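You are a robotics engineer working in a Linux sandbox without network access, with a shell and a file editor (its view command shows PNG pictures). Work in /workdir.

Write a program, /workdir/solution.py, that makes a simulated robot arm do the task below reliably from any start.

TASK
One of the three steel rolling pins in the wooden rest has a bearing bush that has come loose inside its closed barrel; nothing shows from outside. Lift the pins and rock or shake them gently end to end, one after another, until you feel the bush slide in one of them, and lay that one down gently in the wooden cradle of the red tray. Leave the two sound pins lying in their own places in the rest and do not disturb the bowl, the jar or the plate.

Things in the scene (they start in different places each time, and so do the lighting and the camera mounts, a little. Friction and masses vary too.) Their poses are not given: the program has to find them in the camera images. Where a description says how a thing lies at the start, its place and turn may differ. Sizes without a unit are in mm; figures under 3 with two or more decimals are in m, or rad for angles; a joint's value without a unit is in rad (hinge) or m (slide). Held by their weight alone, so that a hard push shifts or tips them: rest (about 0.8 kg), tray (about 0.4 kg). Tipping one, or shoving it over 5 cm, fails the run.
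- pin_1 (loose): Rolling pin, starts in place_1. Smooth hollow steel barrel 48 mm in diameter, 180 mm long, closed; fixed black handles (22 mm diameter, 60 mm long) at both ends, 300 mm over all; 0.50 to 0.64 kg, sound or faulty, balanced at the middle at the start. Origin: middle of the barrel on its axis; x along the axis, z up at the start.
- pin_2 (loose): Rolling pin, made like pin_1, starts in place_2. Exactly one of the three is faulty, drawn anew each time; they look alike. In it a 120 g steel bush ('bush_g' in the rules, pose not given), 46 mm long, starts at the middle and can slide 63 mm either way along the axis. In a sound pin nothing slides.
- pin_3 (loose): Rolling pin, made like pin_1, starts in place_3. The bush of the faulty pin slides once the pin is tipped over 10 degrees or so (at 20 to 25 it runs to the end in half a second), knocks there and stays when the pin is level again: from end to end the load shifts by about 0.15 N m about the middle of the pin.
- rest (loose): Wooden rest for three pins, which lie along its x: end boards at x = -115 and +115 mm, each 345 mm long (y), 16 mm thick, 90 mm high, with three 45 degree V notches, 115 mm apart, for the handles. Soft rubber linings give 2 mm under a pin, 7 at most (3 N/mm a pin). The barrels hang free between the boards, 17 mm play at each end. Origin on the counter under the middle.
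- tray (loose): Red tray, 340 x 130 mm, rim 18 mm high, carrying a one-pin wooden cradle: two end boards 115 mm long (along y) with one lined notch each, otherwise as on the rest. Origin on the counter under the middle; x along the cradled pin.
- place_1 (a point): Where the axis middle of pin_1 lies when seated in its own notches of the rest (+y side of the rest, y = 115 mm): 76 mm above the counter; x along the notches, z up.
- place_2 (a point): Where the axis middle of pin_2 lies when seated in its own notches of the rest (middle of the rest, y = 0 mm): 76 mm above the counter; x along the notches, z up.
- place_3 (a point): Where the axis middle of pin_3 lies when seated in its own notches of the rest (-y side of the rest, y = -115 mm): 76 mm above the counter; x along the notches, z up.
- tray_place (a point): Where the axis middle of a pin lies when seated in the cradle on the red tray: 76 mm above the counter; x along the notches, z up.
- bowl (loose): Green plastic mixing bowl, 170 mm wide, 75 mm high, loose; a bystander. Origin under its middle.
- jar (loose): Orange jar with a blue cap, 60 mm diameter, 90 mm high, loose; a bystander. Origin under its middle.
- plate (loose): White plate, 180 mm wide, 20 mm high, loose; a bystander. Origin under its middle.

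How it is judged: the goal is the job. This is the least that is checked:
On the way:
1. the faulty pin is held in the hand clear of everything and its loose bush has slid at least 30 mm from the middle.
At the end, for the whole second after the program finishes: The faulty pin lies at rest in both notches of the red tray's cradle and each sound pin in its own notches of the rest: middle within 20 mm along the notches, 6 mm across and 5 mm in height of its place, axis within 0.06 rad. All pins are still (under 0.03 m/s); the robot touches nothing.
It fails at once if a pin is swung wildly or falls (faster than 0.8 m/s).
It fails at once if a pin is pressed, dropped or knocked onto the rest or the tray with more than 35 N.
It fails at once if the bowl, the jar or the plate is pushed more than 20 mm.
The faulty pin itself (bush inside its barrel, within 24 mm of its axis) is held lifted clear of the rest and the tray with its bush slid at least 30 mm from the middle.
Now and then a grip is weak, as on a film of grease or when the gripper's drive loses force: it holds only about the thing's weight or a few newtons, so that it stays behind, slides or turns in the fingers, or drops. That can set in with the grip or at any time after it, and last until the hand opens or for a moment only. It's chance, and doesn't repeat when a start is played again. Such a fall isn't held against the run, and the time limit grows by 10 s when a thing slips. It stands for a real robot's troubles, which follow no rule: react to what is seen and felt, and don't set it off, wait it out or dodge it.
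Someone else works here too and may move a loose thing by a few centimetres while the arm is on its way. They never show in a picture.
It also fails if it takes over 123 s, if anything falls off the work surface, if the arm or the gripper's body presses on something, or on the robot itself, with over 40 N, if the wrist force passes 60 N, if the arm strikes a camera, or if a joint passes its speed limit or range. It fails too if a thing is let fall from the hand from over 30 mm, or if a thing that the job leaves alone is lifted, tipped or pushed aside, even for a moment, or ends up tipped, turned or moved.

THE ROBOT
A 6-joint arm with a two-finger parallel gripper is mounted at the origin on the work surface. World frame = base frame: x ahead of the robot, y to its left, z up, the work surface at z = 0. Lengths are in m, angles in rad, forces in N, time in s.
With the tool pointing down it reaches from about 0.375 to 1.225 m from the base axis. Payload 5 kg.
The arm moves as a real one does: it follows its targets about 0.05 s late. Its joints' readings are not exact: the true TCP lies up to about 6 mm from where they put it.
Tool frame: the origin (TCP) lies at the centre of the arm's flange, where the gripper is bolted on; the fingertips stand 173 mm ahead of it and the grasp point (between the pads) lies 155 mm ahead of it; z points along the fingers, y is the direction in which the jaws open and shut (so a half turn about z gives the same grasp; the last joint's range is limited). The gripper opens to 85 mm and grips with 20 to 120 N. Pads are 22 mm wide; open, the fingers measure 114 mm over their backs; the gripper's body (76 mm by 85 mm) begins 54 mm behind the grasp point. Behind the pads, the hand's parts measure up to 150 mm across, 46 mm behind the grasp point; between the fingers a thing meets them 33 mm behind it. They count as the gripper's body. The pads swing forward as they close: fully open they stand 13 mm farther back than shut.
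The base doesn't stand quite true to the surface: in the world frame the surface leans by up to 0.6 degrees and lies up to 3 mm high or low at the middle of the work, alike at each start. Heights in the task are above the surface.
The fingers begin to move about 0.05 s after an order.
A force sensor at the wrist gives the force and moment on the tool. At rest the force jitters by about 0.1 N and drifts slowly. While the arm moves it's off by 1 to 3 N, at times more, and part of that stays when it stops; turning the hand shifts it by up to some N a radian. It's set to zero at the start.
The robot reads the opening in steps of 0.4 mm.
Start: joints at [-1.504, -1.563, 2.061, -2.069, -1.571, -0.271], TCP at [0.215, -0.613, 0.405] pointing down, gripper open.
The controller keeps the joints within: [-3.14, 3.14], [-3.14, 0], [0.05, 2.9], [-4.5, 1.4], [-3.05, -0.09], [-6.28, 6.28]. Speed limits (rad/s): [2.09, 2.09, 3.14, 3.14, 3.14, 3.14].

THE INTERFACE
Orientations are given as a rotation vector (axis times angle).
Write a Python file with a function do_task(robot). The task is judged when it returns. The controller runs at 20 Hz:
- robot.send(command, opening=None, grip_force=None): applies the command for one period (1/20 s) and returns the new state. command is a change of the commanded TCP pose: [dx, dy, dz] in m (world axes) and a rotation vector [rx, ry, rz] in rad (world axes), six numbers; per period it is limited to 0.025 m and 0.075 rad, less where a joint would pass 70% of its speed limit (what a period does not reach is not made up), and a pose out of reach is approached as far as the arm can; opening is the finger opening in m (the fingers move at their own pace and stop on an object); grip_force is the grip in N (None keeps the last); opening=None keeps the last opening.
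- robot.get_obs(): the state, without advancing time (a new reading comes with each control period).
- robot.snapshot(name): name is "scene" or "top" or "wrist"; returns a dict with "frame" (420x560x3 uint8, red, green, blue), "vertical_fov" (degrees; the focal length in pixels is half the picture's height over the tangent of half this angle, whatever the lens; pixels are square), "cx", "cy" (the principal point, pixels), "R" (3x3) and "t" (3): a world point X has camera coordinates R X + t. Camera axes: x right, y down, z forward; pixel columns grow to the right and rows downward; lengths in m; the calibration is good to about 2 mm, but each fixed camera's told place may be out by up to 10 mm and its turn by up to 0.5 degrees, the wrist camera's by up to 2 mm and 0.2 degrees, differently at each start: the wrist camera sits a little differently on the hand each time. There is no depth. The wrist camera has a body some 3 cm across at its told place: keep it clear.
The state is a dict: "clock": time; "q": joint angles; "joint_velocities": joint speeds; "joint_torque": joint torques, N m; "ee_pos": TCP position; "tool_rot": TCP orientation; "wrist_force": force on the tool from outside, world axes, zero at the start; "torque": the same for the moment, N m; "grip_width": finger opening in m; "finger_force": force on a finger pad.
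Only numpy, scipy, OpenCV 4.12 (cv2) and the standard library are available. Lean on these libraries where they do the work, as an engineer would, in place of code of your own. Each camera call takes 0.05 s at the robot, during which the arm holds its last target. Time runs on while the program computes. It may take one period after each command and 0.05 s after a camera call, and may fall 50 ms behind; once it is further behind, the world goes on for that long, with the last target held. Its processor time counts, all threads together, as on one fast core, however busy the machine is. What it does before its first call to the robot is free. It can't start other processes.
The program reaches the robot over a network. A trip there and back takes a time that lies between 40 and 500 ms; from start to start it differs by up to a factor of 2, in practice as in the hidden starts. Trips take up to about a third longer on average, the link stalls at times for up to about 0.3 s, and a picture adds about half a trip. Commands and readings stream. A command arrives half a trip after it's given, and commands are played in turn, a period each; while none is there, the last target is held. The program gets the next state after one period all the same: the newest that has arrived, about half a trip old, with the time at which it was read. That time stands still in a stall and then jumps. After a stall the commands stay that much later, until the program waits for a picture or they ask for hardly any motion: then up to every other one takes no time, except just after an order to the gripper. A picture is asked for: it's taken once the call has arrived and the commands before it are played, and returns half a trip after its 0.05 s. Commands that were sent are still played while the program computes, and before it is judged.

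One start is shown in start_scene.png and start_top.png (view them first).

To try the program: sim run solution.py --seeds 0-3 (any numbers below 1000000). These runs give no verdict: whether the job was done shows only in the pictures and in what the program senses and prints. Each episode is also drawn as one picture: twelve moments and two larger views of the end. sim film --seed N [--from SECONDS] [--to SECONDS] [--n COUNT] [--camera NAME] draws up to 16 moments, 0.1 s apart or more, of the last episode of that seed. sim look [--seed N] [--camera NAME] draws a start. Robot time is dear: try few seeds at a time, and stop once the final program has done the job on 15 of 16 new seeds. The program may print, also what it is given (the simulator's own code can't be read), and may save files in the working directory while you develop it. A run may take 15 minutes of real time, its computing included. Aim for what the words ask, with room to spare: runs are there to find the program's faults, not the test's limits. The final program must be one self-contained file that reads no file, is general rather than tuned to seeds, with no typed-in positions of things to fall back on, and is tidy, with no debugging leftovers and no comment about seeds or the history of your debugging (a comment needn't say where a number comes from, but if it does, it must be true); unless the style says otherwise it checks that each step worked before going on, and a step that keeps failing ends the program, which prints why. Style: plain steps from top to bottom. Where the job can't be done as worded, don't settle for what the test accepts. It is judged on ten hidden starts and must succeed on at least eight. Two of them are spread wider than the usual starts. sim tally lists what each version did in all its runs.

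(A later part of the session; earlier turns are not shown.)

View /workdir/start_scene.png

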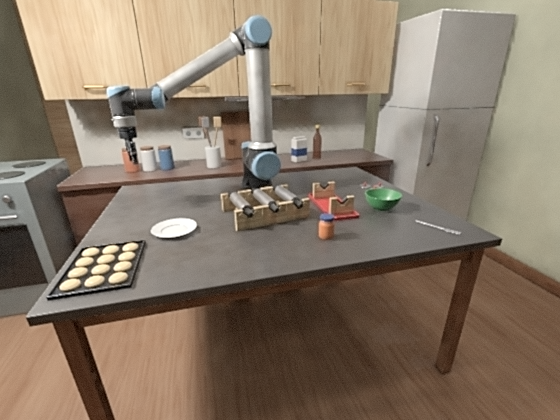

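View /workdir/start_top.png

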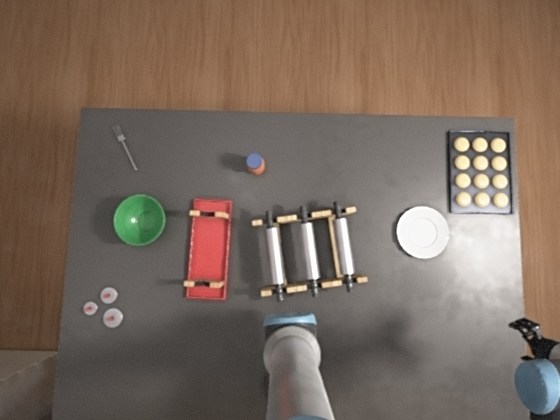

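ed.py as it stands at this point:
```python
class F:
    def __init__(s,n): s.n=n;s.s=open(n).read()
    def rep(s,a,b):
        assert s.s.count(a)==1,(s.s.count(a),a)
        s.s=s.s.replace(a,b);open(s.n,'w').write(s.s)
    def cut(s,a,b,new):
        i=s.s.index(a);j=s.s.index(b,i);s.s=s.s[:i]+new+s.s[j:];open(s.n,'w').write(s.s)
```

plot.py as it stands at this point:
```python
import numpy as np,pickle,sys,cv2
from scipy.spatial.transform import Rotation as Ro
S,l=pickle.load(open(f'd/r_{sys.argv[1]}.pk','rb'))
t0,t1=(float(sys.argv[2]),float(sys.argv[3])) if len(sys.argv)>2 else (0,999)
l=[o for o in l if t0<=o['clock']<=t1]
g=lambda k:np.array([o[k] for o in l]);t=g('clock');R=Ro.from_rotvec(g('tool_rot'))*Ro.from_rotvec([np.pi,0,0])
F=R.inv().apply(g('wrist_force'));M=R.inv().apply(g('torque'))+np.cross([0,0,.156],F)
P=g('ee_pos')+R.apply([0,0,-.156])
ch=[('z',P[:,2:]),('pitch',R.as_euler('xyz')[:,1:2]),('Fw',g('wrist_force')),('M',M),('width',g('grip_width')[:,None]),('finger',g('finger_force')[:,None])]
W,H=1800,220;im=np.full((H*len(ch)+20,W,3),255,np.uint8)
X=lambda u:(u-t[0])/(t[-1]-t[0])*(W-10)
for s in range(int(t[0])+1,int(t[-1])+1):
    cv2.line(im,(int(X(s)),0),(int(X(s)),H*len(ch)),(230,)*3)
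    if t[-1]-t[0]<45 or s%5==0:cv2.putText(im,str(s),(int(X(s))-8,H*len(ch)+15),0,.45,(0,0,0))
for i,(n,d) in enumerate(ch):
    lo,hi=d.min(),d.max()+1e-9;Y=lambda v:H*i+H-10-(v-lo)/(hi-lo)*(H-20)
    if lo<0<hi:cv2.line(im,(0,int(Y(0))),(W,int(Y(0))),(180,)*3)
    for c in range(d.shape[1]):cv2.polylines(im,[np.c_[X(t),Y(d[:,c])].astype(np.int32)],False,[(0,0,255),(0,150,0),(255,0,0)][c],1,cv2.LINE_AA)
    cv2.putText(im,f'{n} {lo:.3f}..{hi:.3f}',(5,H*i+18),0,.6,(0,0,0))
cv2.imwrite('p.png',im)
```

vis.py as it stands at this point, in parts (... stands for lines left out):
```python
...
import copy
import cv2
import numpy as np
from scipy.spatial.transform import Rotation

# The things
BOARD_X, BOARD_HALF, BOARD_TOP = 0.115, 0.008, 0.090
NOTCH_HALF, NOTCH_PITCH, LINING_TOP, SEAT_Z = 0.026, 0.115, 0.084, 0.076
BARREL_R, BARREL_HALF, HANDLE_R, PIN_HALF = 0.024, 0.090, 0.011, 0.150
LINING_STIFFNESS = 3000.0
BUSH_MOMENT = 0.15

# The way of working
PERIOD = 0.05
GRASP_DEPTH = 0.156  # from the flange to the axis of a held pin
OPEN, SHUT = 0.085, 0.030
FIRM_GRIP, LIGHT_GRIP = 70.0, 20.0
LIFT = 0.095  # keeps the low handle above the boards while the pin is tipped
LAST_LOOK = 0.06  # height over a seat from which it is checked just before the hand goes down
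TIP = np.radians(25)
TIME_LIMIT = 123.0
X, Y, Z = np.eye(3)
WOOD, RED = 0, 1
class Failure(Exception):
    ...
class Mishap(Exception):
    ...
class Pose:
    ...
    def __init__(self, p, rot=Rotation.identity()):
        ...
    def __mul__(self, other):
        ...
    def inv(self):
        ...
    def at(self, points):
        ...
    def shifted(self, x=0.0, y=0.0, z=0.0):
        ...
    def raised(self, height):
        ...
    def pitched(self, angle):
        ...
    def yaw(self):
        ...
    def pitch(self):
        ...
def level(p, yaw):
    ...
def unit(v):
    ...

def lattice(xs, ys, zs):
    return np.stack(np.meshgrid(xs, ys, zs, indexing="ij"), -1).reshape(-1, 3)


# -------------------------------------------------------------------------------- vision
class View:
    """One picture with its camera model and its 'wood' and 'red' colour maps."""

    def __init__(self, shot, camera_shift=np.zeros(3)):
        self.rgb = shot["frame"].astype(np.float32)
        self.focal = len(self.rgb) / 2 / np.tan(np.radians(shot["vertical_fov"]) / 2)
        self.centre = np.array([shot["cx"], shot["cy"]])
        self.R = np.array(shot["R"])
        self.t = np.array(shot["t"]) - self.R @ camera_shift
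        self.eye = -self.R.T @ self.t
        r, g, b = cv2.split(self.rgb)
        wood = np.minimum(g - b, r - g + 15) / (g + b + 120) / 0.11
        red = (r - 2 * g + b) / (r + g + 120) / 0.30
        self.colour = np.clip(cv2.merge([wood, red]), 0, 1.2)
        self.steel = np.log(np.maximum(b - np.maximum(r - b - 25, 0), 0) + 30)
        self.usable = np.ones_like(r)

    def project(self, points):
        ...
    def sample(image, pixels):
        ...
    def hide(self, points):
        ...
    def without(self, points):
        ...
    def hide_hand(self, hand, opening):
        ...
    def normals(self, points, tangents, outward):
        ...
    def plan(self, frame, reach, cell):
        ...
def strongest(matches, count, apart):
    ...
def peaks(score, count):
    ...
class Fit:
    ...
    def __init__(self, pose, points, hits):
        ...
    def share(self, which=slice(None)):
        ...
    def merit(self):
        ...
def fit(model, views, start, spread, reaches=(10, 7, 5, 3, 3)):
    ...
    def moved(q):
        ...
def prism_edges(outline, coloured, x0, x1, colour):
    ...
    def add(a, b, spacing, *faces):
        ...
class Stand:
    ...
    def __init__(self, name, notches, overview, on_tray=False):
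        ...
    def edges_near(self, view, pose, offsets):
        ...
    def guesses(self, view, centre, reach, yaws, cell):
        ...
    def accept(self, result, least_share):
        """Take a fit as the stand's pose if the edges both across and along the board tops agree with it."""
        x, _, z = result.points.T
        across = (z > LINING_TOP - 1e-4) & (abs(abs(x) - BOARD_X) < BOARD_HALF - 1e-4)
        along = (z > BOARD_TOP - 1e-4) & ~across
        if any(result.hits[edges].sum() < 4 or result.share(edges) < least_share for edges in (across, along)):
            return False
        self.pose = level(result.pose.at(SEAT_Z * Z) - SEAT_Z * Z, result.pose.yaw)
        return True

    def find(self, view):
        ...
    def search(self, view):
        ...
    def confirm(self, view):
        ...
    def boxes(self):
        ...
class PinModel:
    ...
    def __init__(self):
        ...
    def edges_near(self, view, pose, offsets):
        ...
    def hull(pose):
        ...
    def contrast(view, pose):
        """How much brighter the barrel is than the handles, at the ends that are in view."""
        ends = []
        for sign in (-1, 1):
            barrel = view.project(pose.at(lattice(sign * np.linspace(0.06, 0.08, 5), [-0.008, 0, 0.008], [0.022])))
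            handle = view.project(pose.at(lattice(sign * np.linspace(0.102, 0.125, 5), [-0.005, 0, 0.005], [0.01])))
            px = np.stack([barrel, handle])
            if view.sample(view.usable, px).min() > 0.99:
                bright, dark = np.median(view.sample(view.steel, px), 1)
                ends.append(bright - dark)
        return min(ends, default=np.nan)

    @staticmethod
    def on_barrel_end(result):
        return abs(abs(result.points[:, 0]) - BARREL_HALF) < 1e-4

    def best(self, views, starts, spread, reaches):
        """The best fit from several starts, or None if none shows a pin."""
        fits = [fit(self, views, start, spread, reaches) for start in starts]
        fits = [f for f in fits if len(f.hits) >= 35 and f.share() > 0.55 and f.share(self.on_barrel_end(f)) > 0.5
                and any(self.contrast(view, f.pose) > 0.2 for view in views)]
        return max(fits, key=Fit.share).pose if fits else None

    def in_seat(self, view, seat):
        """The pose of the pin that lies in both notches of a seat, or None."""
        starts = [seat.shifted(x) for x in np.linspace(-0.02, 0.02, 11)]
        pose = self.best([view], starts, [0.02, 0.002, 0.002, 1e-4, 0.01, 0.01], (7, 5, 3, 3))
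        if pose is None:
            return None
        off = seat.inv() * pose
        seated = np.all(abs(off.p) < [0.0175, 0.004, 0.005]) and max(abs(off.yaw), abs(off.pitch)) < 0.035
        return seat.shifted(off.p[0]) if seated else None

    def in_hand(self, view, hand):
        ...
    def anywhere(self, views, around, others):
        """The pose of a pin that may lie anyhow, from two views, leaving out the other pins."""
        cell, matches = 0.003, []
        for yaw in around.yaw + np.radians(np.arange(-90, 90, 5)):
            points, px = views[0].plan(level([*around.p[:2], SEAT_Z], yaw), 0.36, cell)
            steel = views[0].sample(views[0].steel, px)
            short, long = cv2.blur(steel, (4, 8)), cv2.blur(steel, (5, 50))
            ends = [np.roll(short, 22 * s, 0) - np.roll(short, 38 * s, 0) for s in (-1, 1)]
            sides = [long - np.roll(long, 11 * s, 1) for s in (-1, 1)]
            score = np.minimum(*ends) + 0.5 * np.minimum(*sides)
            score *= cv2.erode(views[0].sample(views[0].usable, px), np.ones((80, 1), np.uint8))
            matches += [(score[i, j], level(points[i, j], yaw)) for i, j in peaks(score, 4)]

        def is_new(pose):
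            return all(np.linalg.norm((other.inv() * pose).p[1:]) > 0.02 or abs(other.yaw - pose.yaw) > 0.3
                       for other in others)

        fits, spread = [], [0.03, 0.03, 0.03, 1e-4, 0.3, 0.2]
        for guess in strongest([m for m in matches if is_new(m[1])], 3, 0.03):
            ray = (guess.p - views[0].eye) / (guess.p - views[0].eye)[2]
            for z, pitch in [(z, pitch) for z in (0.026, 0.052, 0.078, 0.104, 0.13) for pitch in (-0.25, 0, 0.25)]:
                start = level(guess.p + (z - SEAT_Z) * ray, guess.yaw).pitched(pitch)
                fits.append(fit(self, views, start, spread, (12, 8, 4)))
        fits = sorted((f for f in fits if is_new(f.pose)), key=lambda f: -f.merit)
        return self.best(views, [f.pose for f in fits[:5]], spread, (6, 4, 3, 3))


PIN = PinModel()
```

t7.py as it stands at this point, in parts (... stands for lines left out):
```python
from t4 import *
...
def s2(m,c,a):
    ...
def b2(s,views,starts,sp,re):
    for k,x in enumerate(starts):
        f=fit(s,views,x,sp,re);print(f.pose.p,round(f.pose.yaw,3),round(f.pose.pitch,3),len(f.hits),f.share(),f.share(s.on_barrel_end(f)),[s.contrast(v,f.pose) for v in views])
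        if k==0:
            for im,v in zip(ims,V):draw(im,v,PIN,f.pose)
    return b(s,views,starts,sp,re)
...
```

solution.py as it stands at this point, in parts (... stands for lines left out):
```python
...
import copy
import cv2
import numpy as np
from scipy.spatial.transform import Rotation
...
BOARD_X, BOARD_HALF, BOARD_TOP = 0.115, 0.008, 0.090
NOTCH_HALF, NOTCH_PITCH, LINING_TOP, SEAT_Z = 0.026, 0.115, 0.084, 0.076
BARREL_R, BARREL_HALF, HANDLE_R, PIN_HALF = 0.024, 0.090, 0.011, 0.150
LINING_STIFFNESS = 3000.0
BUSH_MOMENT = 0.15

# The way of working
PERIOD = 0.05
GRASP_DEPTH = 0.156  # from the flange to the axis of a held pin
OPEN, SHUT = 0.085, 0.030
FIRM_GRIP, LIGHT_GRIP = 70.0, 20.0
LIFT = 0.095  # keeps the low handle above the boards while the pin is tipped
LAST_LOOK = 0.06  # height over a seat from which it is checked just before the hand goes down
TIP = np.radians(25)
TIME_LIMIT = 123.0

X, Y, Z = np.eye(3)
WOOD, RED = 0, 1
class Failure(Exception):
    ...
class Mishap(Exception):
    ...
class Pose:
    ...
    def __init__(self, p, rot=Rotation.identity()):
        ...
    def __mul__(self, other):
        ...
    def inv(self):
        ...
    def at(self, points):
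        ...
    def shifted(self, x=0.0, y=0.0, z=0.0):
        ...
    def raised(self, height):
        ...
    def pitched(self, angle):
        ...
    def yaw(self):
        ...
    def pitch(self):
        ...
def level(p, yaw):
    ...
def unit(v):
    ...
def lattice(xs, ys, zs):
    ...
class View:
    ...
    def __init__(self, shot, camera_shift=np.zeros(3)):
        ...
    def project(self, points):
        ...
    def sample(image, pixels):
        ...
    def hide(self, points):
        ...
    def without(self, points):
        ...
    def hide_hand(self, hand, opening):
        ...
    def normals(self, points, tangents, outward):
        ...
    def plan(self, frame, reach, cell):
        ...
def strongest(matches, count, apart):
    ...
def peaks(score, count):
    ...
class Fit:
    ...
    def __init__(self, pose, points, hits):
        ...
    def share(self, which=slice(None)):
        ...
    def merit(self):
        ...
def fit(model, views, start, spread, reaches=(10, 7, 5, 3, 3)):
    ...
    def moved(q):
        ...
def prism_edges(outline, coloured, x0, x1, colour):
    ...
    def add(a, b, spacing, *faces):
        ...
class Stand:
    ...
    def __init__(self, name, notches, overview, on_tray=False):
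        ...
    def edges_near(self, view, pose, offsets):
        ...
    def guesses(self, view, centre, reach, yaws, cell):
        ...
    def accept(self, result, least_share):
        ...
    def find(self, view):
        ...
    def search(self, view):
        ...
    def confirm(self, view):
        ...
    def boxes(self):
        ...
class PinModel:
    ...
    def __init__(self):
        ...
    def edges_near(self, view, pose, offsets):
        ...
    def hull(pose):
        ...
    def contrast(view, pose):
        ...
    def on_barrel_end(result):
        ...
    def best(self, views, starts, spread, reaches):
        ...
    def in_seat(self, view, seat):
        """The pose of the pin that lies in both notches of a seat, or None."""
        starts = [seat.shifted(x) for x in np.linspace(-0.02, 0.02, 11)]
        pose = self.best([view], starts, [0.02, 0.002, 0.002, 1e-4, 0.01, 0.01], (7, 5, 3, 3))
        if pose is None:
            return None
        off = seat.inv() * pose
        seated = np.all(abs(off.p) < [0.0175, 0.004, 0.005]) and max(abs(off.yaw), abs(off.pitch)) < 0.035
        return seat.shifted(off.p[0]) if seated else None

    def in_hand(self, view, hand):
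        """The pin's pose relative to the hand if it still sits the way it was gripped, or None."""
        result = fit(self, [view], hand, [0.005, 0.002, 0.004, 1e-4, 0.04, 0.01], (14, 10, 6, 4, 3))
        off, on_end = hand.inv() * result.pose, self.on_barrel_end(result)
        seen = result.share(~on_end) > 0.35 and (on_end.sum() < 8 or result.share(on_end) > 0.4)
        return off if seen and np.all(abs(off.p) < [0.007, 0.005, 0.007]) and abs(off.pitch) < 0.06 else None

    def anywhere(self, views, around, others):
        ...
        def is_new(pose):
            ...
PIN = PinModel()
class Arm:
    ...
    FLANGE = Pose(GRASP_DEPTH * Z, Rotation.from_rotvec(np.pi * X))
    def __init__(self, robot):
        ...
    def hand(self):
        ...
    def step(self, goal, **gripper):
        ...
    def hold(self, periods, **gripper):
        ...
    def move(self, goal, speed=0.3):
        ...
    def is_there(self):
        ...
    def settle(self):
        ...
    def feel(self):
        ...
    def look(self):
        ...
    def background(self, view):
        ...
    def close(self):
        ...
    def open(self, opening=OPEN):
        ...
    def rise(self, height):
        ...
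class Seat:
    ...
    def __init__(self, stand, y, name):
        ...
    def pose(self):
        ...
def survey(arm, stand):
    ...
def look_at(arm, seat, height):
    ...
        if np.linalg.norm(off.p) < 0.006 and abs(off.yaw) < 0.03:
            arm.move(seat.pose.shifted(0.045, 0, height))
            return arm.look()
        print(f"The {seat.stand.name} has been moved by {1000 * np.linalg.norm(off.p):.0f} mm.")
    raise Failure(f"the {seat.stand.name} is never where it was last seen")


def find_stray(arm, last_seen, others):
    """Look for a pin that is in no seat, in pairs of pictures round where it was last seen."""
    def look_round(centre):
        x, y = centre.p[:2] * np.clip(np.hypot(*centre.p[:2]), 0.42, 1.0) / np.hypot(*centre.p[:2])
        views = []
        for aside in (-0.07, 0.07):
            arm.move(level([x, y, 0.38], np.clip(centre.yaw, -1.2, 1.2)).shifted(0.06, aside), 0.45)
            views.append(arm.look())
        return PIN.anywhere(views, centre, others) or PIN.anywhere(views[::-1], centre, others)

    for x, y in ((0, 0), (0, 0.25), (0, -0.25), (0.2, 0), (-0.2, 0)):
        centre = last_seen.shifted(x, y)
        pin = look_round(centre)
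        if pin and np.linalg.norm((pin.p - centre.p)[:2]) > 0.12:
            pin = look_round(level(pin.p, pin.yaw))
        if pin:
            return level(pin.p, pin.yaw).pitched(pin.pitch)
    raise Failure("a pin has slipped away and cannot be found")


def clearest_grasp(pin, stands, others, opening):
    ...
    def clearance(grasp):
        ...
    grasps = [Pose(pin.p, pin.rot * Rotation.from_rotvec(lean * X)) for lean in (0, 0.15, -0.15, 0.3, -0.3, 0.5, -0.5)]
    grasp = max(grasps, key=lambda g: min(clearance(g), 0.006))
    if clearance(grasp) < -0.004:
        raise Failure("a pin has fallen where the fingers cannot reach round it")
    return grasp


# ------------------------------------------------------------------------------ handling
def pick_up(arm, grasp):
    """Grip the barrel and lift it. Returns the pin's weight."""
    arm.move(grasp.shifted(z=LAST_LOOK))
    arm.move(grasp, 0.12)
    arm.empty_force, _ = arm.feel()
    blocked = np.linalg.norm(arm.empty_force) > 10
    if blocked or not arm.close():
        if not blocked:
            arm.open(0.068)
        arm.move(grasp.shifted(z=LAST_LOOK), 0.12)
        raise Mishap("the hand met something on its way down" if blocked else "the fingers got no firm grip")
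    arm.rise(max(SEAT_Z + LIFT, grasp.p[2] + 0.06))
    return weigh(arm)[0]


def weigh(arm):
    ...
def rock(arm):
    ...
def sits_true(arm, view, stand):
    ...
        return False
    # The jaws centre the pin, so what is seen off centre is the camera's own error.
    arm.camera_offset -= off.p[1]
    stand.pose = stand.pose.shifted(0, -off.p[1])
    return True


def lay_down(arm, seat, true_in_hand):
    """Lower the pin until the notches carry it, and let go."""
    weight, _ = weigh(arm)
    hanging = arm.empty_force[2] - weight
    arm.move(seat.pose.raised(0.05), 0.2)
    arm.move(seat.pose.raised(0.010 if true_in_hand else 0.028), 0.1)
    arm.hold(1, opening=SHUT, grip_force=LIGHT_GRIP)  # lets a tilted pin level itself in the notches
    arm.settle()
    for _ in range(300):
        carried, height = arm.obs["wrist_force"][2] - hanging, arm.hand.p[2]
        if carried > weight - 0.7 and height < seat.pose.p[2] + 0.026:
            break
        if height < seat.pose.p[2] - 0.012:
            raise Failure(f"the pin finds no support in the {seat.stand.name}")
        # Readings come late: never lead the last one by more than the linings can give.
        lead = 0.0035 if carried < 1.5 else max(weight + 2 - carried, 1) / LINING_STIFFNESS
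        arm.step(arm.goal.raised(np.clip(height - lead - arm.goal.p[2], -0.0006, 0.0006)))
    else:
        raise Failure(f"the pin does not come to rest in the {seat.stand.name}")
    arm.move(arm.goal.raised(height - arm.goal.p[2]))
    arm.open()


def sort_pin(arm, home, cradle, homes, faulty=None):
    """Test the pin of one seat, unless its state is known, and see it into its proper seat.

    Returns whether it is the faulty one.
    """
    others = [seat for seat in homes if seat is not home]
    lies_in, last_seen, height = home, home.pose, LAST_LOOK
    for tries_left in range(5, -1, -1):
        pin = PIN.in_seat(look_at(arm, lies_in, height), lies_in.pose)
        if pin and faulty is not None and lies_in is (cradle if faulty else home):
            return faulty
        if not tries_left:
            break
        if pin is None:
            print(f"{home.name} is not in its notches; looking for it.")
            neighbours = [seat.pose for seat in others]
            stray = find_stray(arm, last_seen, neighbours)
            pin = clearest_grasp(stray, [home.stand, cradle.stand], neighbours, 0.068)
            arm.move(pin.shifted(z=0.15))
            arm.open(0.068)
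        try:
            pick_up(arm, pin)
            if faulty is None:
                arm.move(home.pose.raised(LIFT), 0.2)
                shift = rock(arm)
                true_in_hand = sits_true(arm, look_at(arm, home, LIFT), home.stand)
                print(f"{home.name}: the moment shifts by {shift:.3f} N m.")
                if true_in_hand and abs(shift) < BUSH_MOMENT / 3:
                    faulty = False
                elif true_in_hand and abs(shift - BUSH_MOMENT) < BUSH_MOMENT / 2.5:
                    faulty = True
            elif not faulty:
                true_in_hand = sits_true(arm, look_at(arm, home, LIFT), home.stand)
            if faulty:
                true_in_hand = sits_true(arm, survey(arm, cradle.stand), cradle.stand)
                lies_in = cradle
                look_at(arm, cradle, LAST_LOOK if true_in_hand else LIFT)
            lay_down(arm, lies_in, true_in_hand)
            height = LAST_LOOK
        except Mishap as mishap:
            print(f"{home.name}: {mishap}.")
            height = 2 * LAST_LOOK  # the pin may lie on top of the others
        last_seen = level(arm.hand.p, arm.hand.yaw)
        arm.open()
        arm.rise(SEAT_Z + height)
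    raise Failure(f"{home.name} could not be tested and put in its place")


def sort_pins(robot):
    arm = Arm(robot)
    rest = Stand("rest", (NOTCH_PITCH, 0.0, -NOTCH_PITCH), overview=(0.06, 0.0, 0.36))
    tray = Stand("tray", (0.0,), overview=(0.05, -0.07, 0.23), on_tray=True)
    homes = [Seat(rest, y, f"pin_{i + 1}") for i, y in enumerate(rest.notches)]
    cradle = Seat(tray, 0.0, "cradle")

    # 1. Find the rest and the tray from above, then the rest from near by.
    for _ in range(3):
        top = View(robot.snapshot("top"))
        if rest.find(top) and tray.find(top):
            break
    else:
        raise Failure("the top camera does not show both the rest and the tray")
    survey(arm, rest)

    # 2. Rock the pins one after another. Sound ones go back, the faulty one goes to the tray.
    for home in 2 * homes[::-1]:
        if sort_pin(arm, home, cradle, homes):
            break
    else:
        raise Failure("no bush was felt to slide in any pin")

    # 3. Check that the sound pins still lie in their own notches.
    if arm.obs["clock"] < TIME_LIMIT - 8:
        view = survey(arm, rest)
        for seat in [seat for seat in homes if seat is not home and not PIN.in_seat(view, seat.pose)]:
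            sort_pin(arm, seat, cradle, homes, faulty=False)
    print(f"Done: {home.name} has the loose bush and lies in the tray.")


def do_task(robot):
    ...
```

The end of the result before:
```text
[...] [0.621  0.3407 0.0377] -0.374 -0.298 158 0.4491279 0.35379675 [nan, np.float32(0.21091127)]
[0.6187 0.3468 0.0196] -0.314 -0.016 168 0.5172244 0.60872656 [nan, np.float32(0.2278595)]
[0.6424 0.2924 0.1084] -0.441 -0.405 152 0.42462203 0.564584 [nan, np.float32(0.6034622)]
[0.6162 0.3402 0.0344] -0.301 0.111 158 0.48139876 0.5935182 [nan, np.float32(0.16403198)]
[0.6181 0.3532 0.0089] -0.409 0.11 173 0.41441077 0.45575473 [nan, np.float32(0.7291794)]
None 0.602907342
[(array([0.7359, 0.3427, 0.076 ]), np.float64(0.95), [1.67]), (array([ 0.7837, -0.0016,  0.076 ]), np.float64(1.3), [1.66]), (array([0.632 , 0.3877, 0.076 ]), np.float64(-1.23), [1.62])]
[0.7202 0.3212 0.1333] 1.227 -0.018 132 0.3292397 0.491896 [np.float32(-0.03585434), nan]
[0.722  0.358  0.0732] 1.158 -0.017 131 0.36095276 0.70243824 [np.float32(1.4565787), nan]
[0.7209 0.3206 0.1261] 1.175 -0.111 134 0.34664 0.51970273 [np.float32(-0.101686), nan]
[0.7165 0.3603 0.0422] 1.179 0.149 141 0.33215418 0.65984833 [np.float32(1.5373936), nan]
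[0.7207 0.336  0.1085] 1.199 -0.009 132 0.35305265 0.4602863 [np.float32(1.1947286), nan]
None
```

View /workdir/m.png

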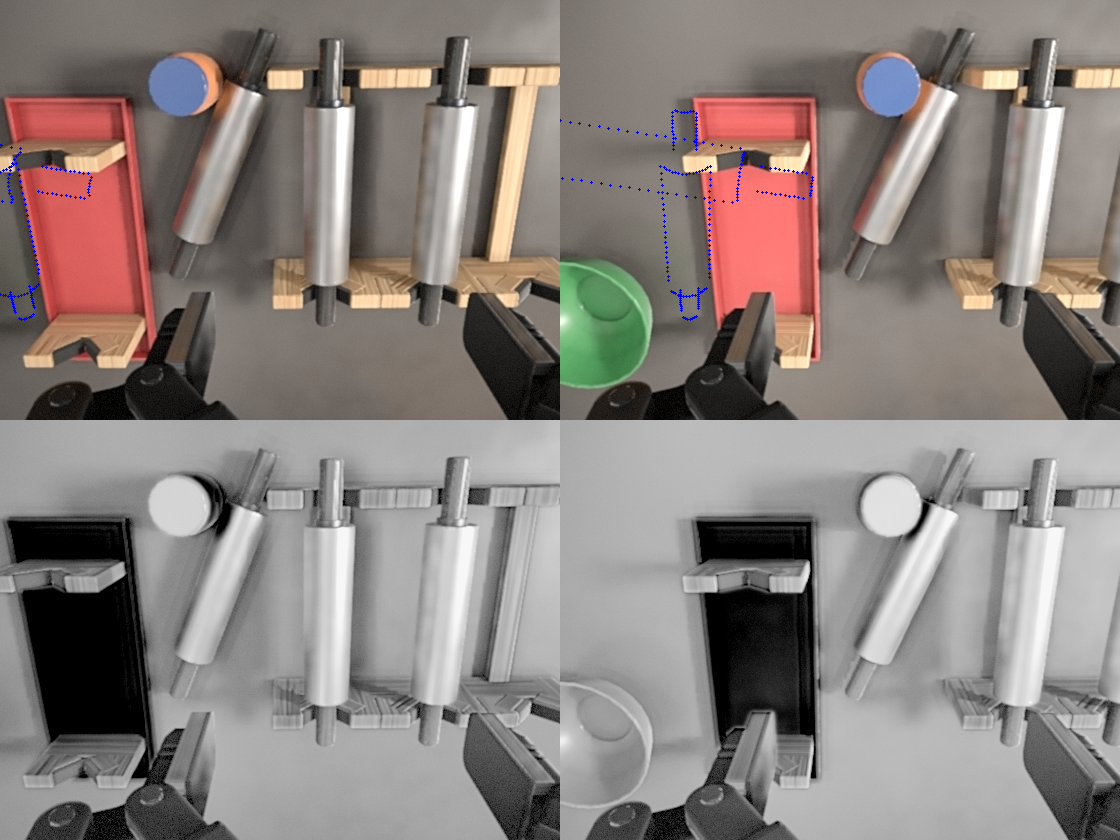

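```bash
cd /workdir; python3 - <<'E'
from ed import F
v=F('vis.py');a=F('act.py')
v.rep('''        self.steel = np.log(np.maximum(b - np.maximum(r - b - 25, 0), 0) + 30)
''','''        brightest, darkest = cv2.max(cv2.max(r, g), b), cv2.min(cv2.min(r, g), b)
        self.light = np.log(g + 30)
        self.grey = np.float32(brightest - darkest < 10 + 0.2 * brightest)
''')
v.rep("its 'wood' and 'red' colour maps","maps of what is wooden, red, light and grey")
v.rep('''view.sample(view.steel, px), 1)
                ends.append(bright - dark)''','''view.sample(view.light, px), 1)
                ends.append((bright - dark) * np.median(view.sample(view.grey, px)[0]))''')
v.rep("How much brighter the barrel is","How much lighter the grey barrel is")
v.cut("            steel = views[0].sample","            matches += [(score[i, j], level(points[i, j]",'''            light, grey = views[0].sample(views[0].light, px), views[0].sample(views[0].grey * views[0].usable, px)
            short, long = cv2.blur(light, (4, 8)), cv2.blur(light, (5, 50))
            # A light barrel (looked at 66 mm from the middle) between dark handles (at 114 mm).
            ends = [np.roll(short, 22 * s, 0) - np.roll(short, 38 * s, 0) for s in (-1, 1)]
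            sides = [long - np.roll(long, 9 * s, 1) for s in (-1, 1)]
            score = np.tanh(2 * np.minimum(*ends)) + 0.5 * np.tanh(2 * np.minimum(*sides))
            score *= cv2.blur(grey, (5, 80)) ** 4
''')
v.rep("def best(self, views, starts, spread, reaches):","def best(self, views, starts, spread, least_share):")
v.rep("fits = [fit(self, views, start, spread, reaches) for start in starts]","fits = [fit(self, views, start, spread, (7, 5, 3, 3)) for start in starts]")
v.rep("f.share() > 0.55","f.share() > least_share")
v.rep("0.01, 0.01], (7, 5, 3, 3))","0.01, 0.01], 0.55)")
v.rep("spread, (6, 4, 3, 3))","spread, 0.62)")
v.rep('''result.share(edges) < least_share for edges in (across, along)):''','''result.share(edges) < least
               for edges, least in ((across, least_share), (along, least_share / 2))):''')
v.rep("result.hits[edges].sum() < 4","result.hits[edges].sum() < 3")
v.rep('''PIN = PinModel()
''','''PIN = PinModel()


def jar_boxes(view):
    """A box round the jar, if its blue cap is in the picture."""
    r, g, b = cv2.split(view.rgb)
    count, _, stats, centres = cv2.connectedComponentsWithStats(np.uint8((b > 1.25 * r + 10) & (b > 1.1 * g)))
    if count < 2 or stats[1:, cv2.CC_STAT_AREA].max() < 500:
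        return []
    cap = centres[1 + stats[1:, cv2.CC_STAT_AREA].argmax()]
    ray = view.R.T @ np.r_[(cap - view.centre) / view.focal, 1]
    top = view.eye + ray * (JAR_TOP - view.eye[2]) / ray[2]
    return [(Pose(top - JAR_TOP / 2 * Z), [JAR_R, JAR_R, JAR_TOP / 2])]
''')
v.rep("LINING_STIFFNESS =","JAR_R, JAR_TOP = 0.030, 0.090\nLINING_STIFFNESS =")
E
sed -i 's/fit(s,views,x,sp,re)/fit(s,views,x,sp,(7,5,3,3))/; s/v.steel/v.light*v.grey/' t7.py; echo "print([[(b.p) for b,_ in jar_boxes(v)] for v in V])" >> t7.py; OMP_NUM_THREADS=1 python3 t7.py transit 5;  OMP_NUM_THREADS=1 python3 t7.py transit 9; OMP_NUM_THREADS=1 python3 t7.py transit 5 >/dev/null; python3 plot.py transit 6 21
```

View /workdir/m.png

View /workdir/p.png

```text
[(array([0.6628, 0.0744, 0.076 ]), np.float64(-0.62), [1.28]), (array([ 0.7458, -0.1417,  0.076 ]), np.float64(1.21), [1.09]), (array([0.7897, 0.1362, 0.076 ]), np.float64(-1.49), [1.02])]
[0.6463 0.0861 0.0251] -0.576 0.013 245 0.93644845 0.99630153 [np.float32(0.7679696), np.float32(0.429492)]
[0.6463 0.0861 0.0251] -0.576 0.013 245 0.93673867 0.9966305 [np.float32(0.7691822), np.float32(0.43069077)]
[0.6463 0.0861 0.0251] -0.576 0.013 245 0.9368115 0.99632466 [np.float32(0.7679696), np.float32(0.429492)]
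[0.6463 0.0861 0.025 ] -0.576 0.014 245 0.93636286 0.9967231 [np.float32(0.77320576), np.float32(0.4311247)]
[0.6463 0.0861 0.0251] -0.576 0.013 245 0.9349499 0.9963398 [np.float32(0.7691431), np.float32(0.430748)]
[0.6463 0.0861 0.0251] 0.570014479
[(array([0.6624, 0.0894, 0.076 ]), np.float64(-0.62), [1.25]), (array([ 0.7714, -0.004 ,  0.076 ]), np.float64(1.21), [1.14]), (array([ 0.6827, -0.0007,  0.076 ]), np.float64(-1.67), [0.98])]
[0.6463 0.0861 0.0251] -0.576 0.013 245 0.93648505 0.9962008 [np.float32(0.43118715), np.float32(0.7725787)]
[0.6463 0.0861 0.0251] -0.576 0.013 245 0.9366685 0.9966357 [np.float32(0.43124866), np.float32(0.7732372)]
[0.6463 0.0861 0.0251] -0.576 0.013 245 0.9349037 0.9965042 [np.float32(0.430748), np.float32(0.7691822)]
[0.6463 0.0861 0.0251] -0.576 0.013 245 0.9365953 0.99629533 [np.float32(0.42933226), np.float32(0.7679696)]
[0.6463 0.0861 0.0251] -0.576 0.013 245 0.9364731 0.99628484 [np.float32(0.429492), np.float32(0.7679696)]
[0.6463 0.0861 0.0251]
[[array([0.7386, 0.0947, 0.045 ])], [array([0.738 , 0.0945, 0.045 ])]]
[(array([ 0.5225, -0.4365,  0.076 ]), np.float64(0.6), [0.98]), (array([ 0.62  , -0.4421,  0.076 ]), np.float64(0.52), [0.98]), (array([ 0.5965, -0.4437,  0.076 ]), np.float64(-0.44), [0.98])]
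[ 0.4844 -0.4678 -0.0043] 0.559 0.016 146 0.301138 0.16663033 [np.float32(0.035265446), nan]
[ 0.5957 -0.4491  0.0611] -0.211 -0.472 107 0.2992431 0.6328358 [np.float32(0.8246083), nan]
[ 0.5158 -0.441   0.0735] 0.584 -0.002 99 0.23686625 0.20864604 [np.float32(1.1234179), nan]
[ 0.6474 -0.4007  0.1585] 0.526 0.463 50 0.22473186 0.41666666 [nan, nan]
[ 0.6281 -0.4317  0.0791] 0.456 -0.244 105 0.21772286 0.50268686 [np.float32(0.03462267), nan]
None 0.6019814800000001
[(array([ 0.7262, -0.2499,  0.076 ]), np.float64(1.21), [1.12]), (array([0.659 , 0.0678, 0.076 ]), np.float64(-0.62), [1.06]), (array([0.7775, 0.0191, 0.076 ]), np.float64(-1.58), [0.96])]
[0.6464 0.0862 0.0235] -0.567 0.008 187 0.9102811 0.9615644 [np.float32(0.45487785), nan]
[0.6464 0.0862 0.0236] -0.568 0.008 187 0.91088617 0.96193755 [np.float32(0.4557948), nan]
[0.6464 0.0862 0.0236] -0.567 0.007 185 0.91014636 0.9616112 [np.float32(0.45684147), nan]
[0.6464 0.0862 0.0236] -0.567 0.007 185 0.9105339 0.96215427 [np.float32(0.45545292), nan]
[0.6464 0.0862 0.0236] -0.568 0.007 187 0.9103464 0.962114 [np.float32(0.45775843), nan]
[0.6464 0.0862 0.0236]
[[], [array([0.7386, 0.0925, 0.045 ])]]
```

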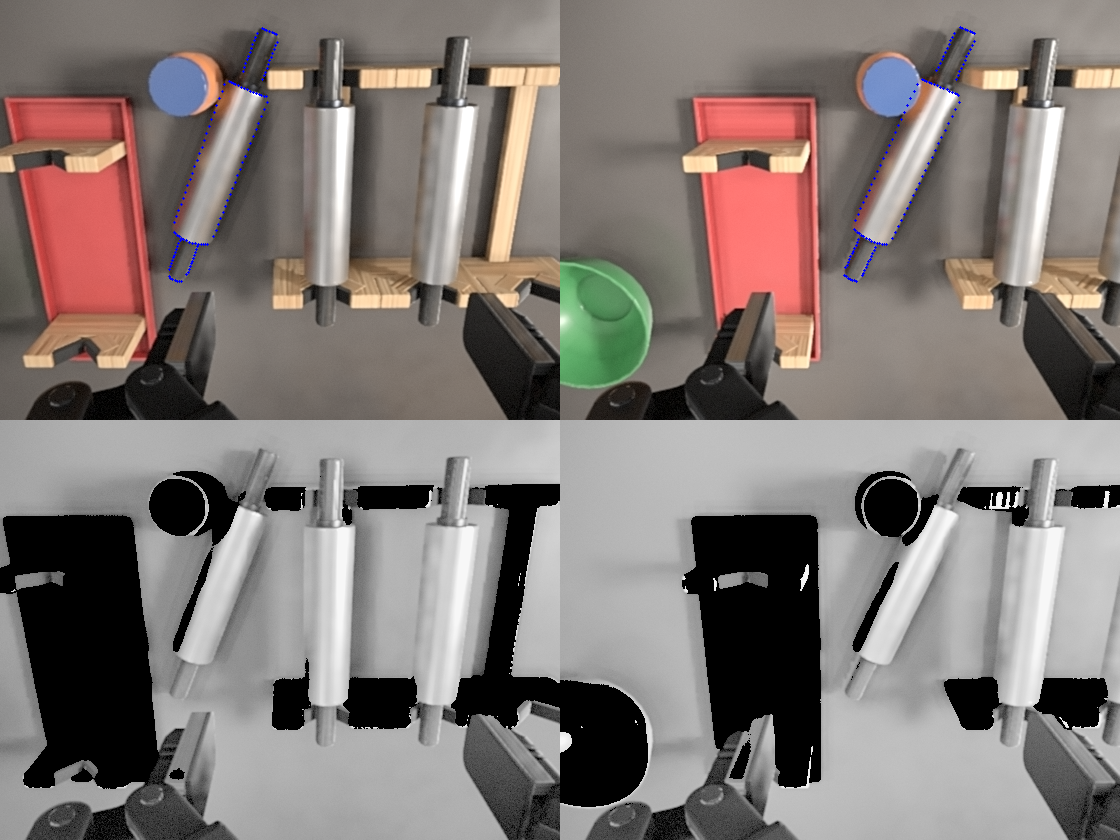

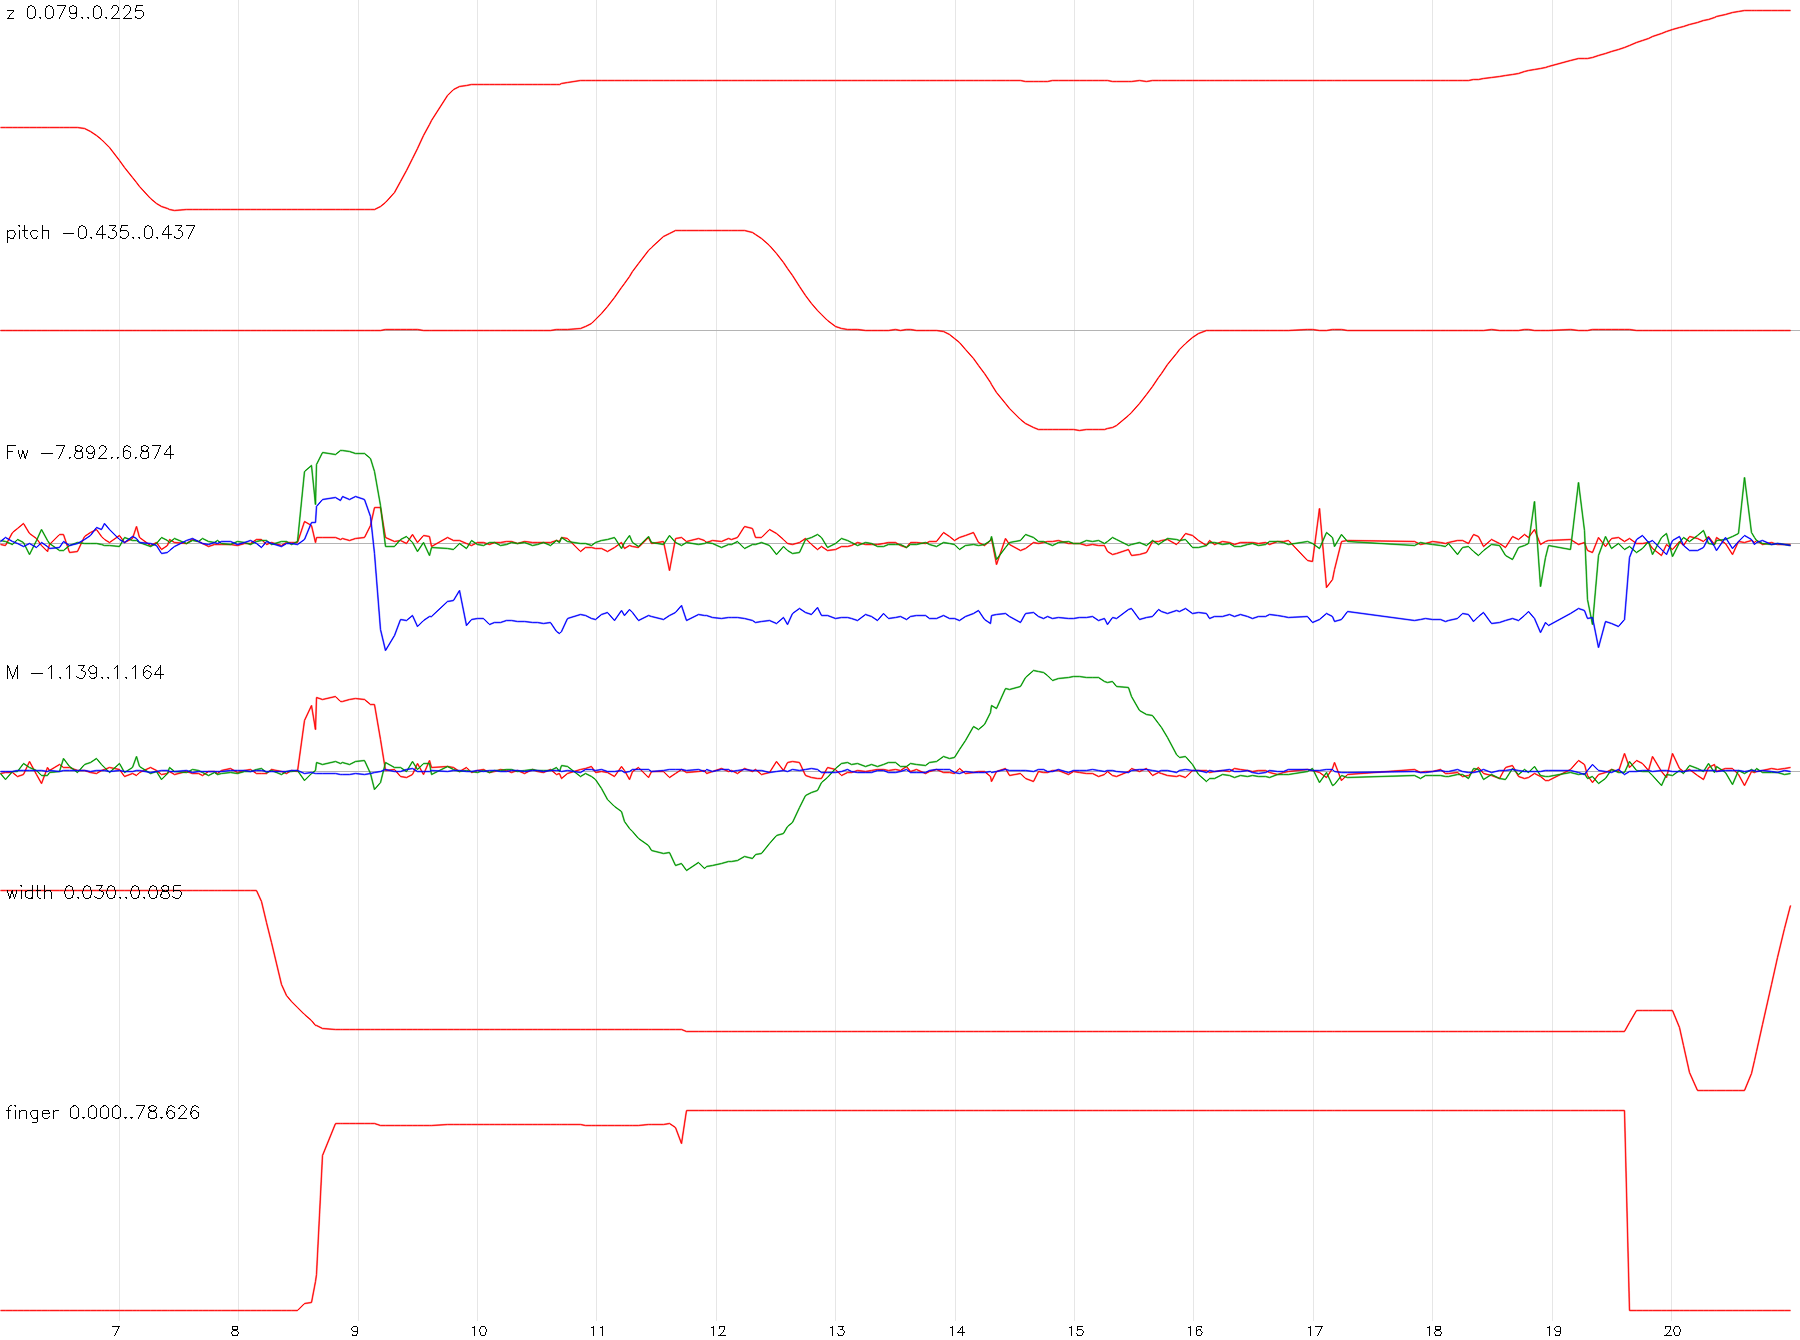

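```bash
cd /workdir; python3 - <<'E'
from ed import F
v=F('vis.py');a=F('act.py')
v.rep("FIRM_GRIP, LIGHT_GRIP = 70.0, 20.0","FIRM_GRIP, LIGHT_GRIP = 70.0, 25.0")
v.rep("OPEN, SHUT = 0.085, 0.030","OPEN, NARROW, SHUT = 0.085, 0.068, 0.030")
v.cut("        if pose is None:\n            return None\n        off = seat","    def in_hand",'''        return seat.shifted((seat.inv() * pose).p[0]) if pose and self.is_seated(pose, seat) else None

    @staticmethod
    def is_seated(pose, seat):
        off = seat.inv() * pose
        return np.all(abs(off.p) < [0.0175, 0.004, 0.005]) and max(abs(off.yaw), abs(off.pitch)) < 0.035

''')
a.cut("def find_stray","# ------------------------------------------------------------------------------ handling",'''def find_stray(arm, last_seen, stands, others):
    """Look for a pin that is in no seat, in pairs of pictures round where it was last seen."""
    def look_round(centre):
        radius = np.hypot(*centre.p[:2])
        x, y = centre.p[:2] * np.clip(radius, 0.42, 1.0) / radius
        views = []
        for aside in (-0.07, 0.07):
            arm.move(level([x, y, 0.38], np.clip(centre.yaw, -1.2, 1.2)).shifted(0.06, aside), 0.45)
            views.append(arm.look())
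        for stand in stands:
            if np.linalg.norm(stand.pose.p[:2] - [x, y]) < 0.25:
                stand.search(views[int((arm.goal.inv() * stand.pose).p[1] > -0.07)])
        seated = [seat.pose for seat in others]
        return PIN.anywhere(views, centre, seated) or PIN.anywhere(views[::-1], centre, seated), views

    for x, y in ((0, 0), (0, 0.25), (0, -0.25), (0.2, 0), (-0.2, 0)):
        centre = last_seen.shifted(x, y)
        pin, views = look_round(centre)
        if pin and np.linalg.norm((pin.p - centre.p)[:2]) > 0.12:
            pin, views = look_round(level(pin.p, pin.yaw))
        if pin:
            return level(pin.p, pin.yaw).pitched(pin.pitch), views
    raise Failure("a pin has slipped away and cannot be found")


def clearest_grasp(pin, boxes):
    """The grasp of a stray pin, leaning to either side, that keeps clearest of the boxes and the counter."""
    boxes = boxes + [(Pose(-Z), [9, 9, 1])]
    backs = np.array([-1, 1]) * (NARROW / 2 + 0.015)
    hand = np.vstack([lattice([-0.011, 0.011], backs, np.arange(-0.012, 0.04, 0.008)),
                      lattice(np.linspace(-0.03, 0.03, 5), np.linspace(-0.07, 0.07, 15), [0.046, 0.07])])

    def clearance(grasp):
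        points = grasp.at(hand)
        return min(np.max(abs(box.inv().at(points)) - half, 1).min() for box, half in boxes)

    pin = pin.raised(max(BARREL_R + 0.002 - pin.p[2], 0))
    grasps = [Pose(pin.p, pin.rot * Rotation.from_rotvec(lean * X)) for lean in (0, 0.15, -0.15, 0.3, -0.3, 0.5, -0.5)]
    grasp = max(grasps, key=lambda g: min(clearance(g), 0.006))
    if clearance(grasp) < -0.004:
        raise Failure("a pin has fallen where the fingers cannot reach round it")
    return grasp


def find_pin(arm, seat, height, last_seen, stands, others):
    """Find a pin that should be in a seat. Returns the grasp for it, and whether it is seated."""
    if np.linalg.norm((last_seen.p - seat.pose.p)[:2]) < 0.09:
        pin = PIN.in_seat(look_at(arm, seat, height), seat.pose)
        if pin:
            return pin, True
    pin, views = find_stray(arm, last_seen, stands, others)
    if PIN.is_seated(pin, seat.pose):
        return seat.pose.shifted((seat.pose.inv() * pin).p[0]), True
    print("The pin is not in its notches.")
    boxes = [box for stand in stands for box in stand.boxes()] + jar_boxes(views[0]) + jar_boxes(views[1])
    return clearest_grasp(pin, boxes + [(other.pose, [BARREL_HALF, BARREL_R, BARREL_R]) for other in others]), False


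''')
a.cut("def pick_up","def weigh",'''def pick_up(arm, grasp, seated):
    """Grip the barrel, lift it and check that its weight is on the hand."""
    if not seated:
        arm.move(grasp.shifted(z=0.15))
        arm.open(NARROW)
    arm.move(grasp.shifted(z=LAST_LOOK))
    arm.move(grasp, 0.12)
    arm.empty_force, _ = arm.feel()
    if np.linalg.norm(arm.empty_force) > 10:
        arm.move(grasp.shifted(z=0.12), 0.12)
        raise Mishap("the hand met something on its way down")
    if not arm.close():
        arm.open(NARROW)
        arm.move(grasp.shifted(z=0.12), 0.12)
        raise Mishap("the fingers got no firm grip")
    arm.rise(max(seated * grasp.p[2], SEAT_Z) + LIFT)
    weigh(arm)


''')
a.rep("arm.rise(max(seated * grasp.p[2], SEAT_Z) + LIFT)","arm.rise(max(grasp.p[2], SEAT_Z) + LIFT)")
a.cut("def lay_down","def sort_pins",'''def lay_down(arm, seat, true_in_hand):
    """Lower the pin until the notches carry it, and let go."""
    weight, _ = weigh(arm)
    hanging = arm.empty_force[2] - weight
    near = seat.pose.p[2] + (0.008 if true_in_hand else 0.028)
    arm.move(seat.pose.raised(0.045), 0.2)
    arm.hold(1, opening=SHUT, grip_force=LIGHT_GRIP)  # lets a tilted pin level itself in the notches
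    arm.settle()
    for _ in range(400):
        carried, height = arm.obs["wrist_force"][2] - hanging, arm.hand.p[2]
        if carried > weight - 0.7:
            arm.move(arm.goal.raised(height - arm.goal.p[2]))
            if arm.feel()[0][2] - hanging > 0.6 * weight:
                arm.open()
                return
        elif height < seat.pose.p[2] - 0.012:
            break
        else:
            # Readings come late: never lead the last one by much more than the linings can give.
            if carried < 1.5:
                lead = np.clip(height - near, 0.0035, 0.008)
            else:
                lead = (weight + 2 - carried) / LINING_STIFFNESS
            arm.step(arm.goal.raised(np.clip(height - lead - arm.goal.p[2], -0.0012, 0)))
    raise Failure(f"the pin finds no support in the {seat.stand.name}")


def test(arm, home):
    """Rock the held pin over its seat.

    Returns whether its bush is loose (None if that is in doubt), and whether it sits true in the hand.
    """
    arm.move(home.pose.raised(LIFT), 0.2)
    shift = rock(arm)
    print(f"{home.name}: the moment shifts by {shift:.3f} N m.")
    if not sits_true(arm, look_at(arm, home, LIFT), home.stand):
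        return None, False
    if abs(shift) < BUSH_MOMENT / 3:
        return False, True
    return (True if abs(shift - BUSH_MOMENT) < BUSH_MOMENT / 2.5 else None), True


def sort_pin(arm, home, cradle, homes, faulty=None):
    """Test the pin of one seat, unless its state is known, and see it into its proper seat.

    Returns whether it is the faulty one.
    """
    stands, others = [home.stand, cradle.stand], [seat for seat in homes if seat is not home]
    seat, last_seen, height = home, home.pose, LAST_LOOK
    for tries_left in range(5, -1, -1):
        grasp, seated = find_pin(arm, seat, height, last_seen, stands, others)
        if seated and faulty is not None and seat is (cradle if faulty else home):
            return faulty
        if not tries_left:
            raise Failure(f"{home.name} could not be tested and put in its place")
        try:
            pick_up(arm, grasp, seated)
            if faulty is None:
                faulty, true_in_hand = test(arm, home)
            elif not faulty:
                true_in_hand = sits_true(arm, look_at(arm, home, LIFT), home.stand)
            if faulty:
                true_in_hand = sits_true(arm, survey(arm, cradle.stand), cradle.stand)
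                seat = cradle
                look_at(arm, cradle, LAST_LOOK if true_in_hand else LIFT)
            lay_down(arm, seat, true_in_hand)
            height = LAST_LOOK
        except Mishap as mishap:
            print(f"{home.name}: {mishap}.")
            arm.open()
            height = 2 * LAST_LOOK  # the pin may lie on top of the others
        last_seen = level(arm.hand.p, arm.hand.yaw)
        arm.rise(SEAT_Z + height)


''')
E
cat vis.py act.py > solution.py
for m in transit early tray stay slide; do (cat solution.py rec.py; sed "s/@@/$m/" inj.py) > x_$m.py; done
cat >> x_stay.py <<'E'
_t2=_task
def _task(r):
    _t2(r);a=Arm(r);up=level([.34,-.1,.171],.2);a.move(up.raised(.1));a.move(up)
    for t in (TIP,-TIP):
        a.move(up.pitched(t));f=a.feel();print('near base',a.hand.p,a.hand.pitch,a.obs['q'],f[0]);a.move(up)
E
sim run x_transit.py --seeds 2;  cp d/r_73270800.pk d/r_transit.pk; sim run x_early.py --seeds 4; cp d/r_77641042.pk d/r_early.pk;  sim run x_stay.py --seeds 4; cp d/r_77641042.pk d/r_stay.pk
```

```text
seed 2: ran (50.78 s, 6.72 s of it while the program computed)
  peaks (forces smoothed over 0.04 s; joint_speed as a share of its limit): {'wrist_N': 8.82, 'joint_speed': 0.37}
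  printed:
      [0.4] rest 0.25 True hits 300 0.92 0.94/60 [ 0.5989 -0.1312  0.    ] -0.165
      [0.6] tray 0.25 True hits 275 0.96 1.00/20 [0.5871 0.2747 0.    ] -0.187
      [3.7] rest 0.5 True hits 200 0.89 0.90/50 [-11.8  -7.1   3.3] -0.169
      [5.7] rest 0.6 True hits 81 1.00 1.00/15 [ 0.3  0.3 -0.3] -0.168
         seat 0.2
    pin_3: the moment shifts by 0.139 N m.
      [17.6] rest 0.6 True hits 37 1.00 1.00/11 [-0.1 -0.8 -0.5] -0.169
         inhand [-0.5 -1.3  0.1] 0.003 sides 0.99 end 0.97/15
    INJECT 18.8
    pin_3: the pin slipped out of the fingers.
      [24.2] tray 0.5 True hits 221 0.90 1.00/18 [-8.1 -7.3  1.5] -0.181
      [28.7] tray 0.5 True hits 269 1.00 1.00/20 [-0.1  0.5  0.2] -0.184
      [34.4] rest 0.5 True hits 247 0.98 0.76/48 [-0.5 -0.6  1.3] -0.171
      [43.5] rest 0.5 True hits 268 0.98 0.79/48 [ 0.5 -0.4  0.1] -0.169
      [48.2] tray 0.5 True hits 166 1.00 1.00/10 [ 1.2 -0.8  2.9] -0.184
    Stopped: a pin has slipped away and cannot be found.
    rec 73270800 end 49.3417
seed 2 drawn, picture: /workdir/pics/film_19_2.png
1 run
seed 4: ran (46.93 s, 7.02 s of it while the program computed)
  peaks (forces smoothed over 0.04 s; joint_speed as a share of its limit): {'wrist_N': 7.93, 'joint_speed': 0.36}
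  printed:
      [0.4] rest 0.25 True hits 282 0.93 0.93/60 [ 0.6148 -0.1916 -0.    ] -0.174
      [0.5] tray 0.25 True hits 262 0.97 1.00/20 [ 0.5582  0.1735 -0.    ] -0.146
      [3.4] rest 0.5 True hits 179 0.98 0.90/50 [ 7.  -7.3  2. ] -0.171
      [5.4] rest 0.6 True hits 69 0.93 1.00/15 [0.7 0.2 0.2] -0.173
         seat 0.4
    pin_3: the moment shifts by 0.145 N m.
      [16.7] rest 0.6 True hits 32 1.00 0.97/11 [-0.4 -0.7 -0.7] -0.168
         inhand [-0.5 -0.9 -0.1] 0.003 sides 0.90 end 0.97/15
    INJECT 17.1583
    pin_3: the pin slipped out of the fingers.
      [22.1] rest 0.5 True hits 188 0.90 0.67/51 [-0.6 -0.4  0.7] -0.169
      [26.2] tray 0.5 True hits 259 1.00 1.00/20 [ 8.6 -4.4  1. ] -0.133
      [31.8] rest 0.5 True hits 190 0.92 0.62/47 [-0.4  0.1 -0.7] -0.17
      [35.1] rest 0.5 True hits 183 0.89 0.66/52 [ 0.7 -0.   0.6] -0.17
      [39.6] rest 0.5 True hits 105 0.80 0.62/24 [ 0.1 -0.2  1.5] -0.17
      [44.5] rest 0.5 True hits 131 1.00 0.88/30 [-0.6  0.3 -0.5] -0.171
    Stopped: a pin has slipped away and cannot be found.
    rec 77641042 end 45.5417
seed 4 drawn, picture: /workdir/pics/film_20_4.png
1 run
seed 4: ran (46.53 s, 0.84 s of it while the program computed)
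  peaks (forces smoothed over 0.04 s; joint_speed as a share of its limit): {'wrist_N': 7.94, 'joint_speed': 0.37}
  printed:
      [0.3] rest 0.25 True hits 282 0.93 0.93/60 [ 0.6148 -0.1916 -0.    ] -0.174
      [0.5] tray 0.25 True hits 262 0.97 1.00/20 [ 0.5582  0.1735 -0.    ] -0.146
      [3.4] rest 0.5 True hits 179 0.98 0.90/50 [ 7.  -7.3  2. ] -0.171
      [5.4] rest 0.6 True hits 69 0.93 1.00/15 [0.7 0.2 0.2] -0.173
         seat 0.4
    INJECT 8.25
    pin_3: the pin's weight is not on the hand.
      [11.8] rest 0.6 True hits 105 1.00 0.94/18 [-0.6 -0.8 -0.1] -0.171
         seat 0.3
    pin_3: the moment shifts by 0.141 N m.
      [23.4] rest 0.6 True hits 36 1.00 0.97/11 [-0.1 -0.8 -0.7] -0.167
         inhand [-0.3 -1.  -0.2] 0.003 sides 0.96 end 0.98/15
      [26.8] tray 0.5 True hits 74 1.00 1.00/6 [ 9.2 -3.6 -1.3] -0.132
         inhand [-0.3 -0.4 -0.4] 0.003 sides 1.00 end 0.99/15
      [28.2] tray 0.6 True hits 56 1.00 0.86/7 [-0.1 -0.3  1.3] -0.132
      [34.8] tray 0.6 True hits 127 0.98 1.00/10 [ 0.2 -0.7  0.4] -0.129
         seat -0.0
      [37.3] rest 0.5 True hits 195 0.96 0.90/49 [-0.1  0.1  0.8] -0.169
         seat 0.5
         seat 0.4
    Done: pin_3 has the loose bush and lies in the tray.
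    near base [ 0.34  -0.1    0.171] 0.4363312760409831 [-0.5571 -1.843   2.4271 -1.8282 -1.8653 -0.7082] [ 0.6257 -0.0928 -0.2057]
    near base [ 0.34  -0.1    0.171] -0.43635852854220947 [-1.2354 -2.468   2.7391 -1.9048 -1.1387 -1.4215] [ 0.4922 -0.0009 -0.1496]
    rec 77641042 end 44.9583
seed 4 drawn, picture: /workdir/pics/film_21_4.png
1 run
```

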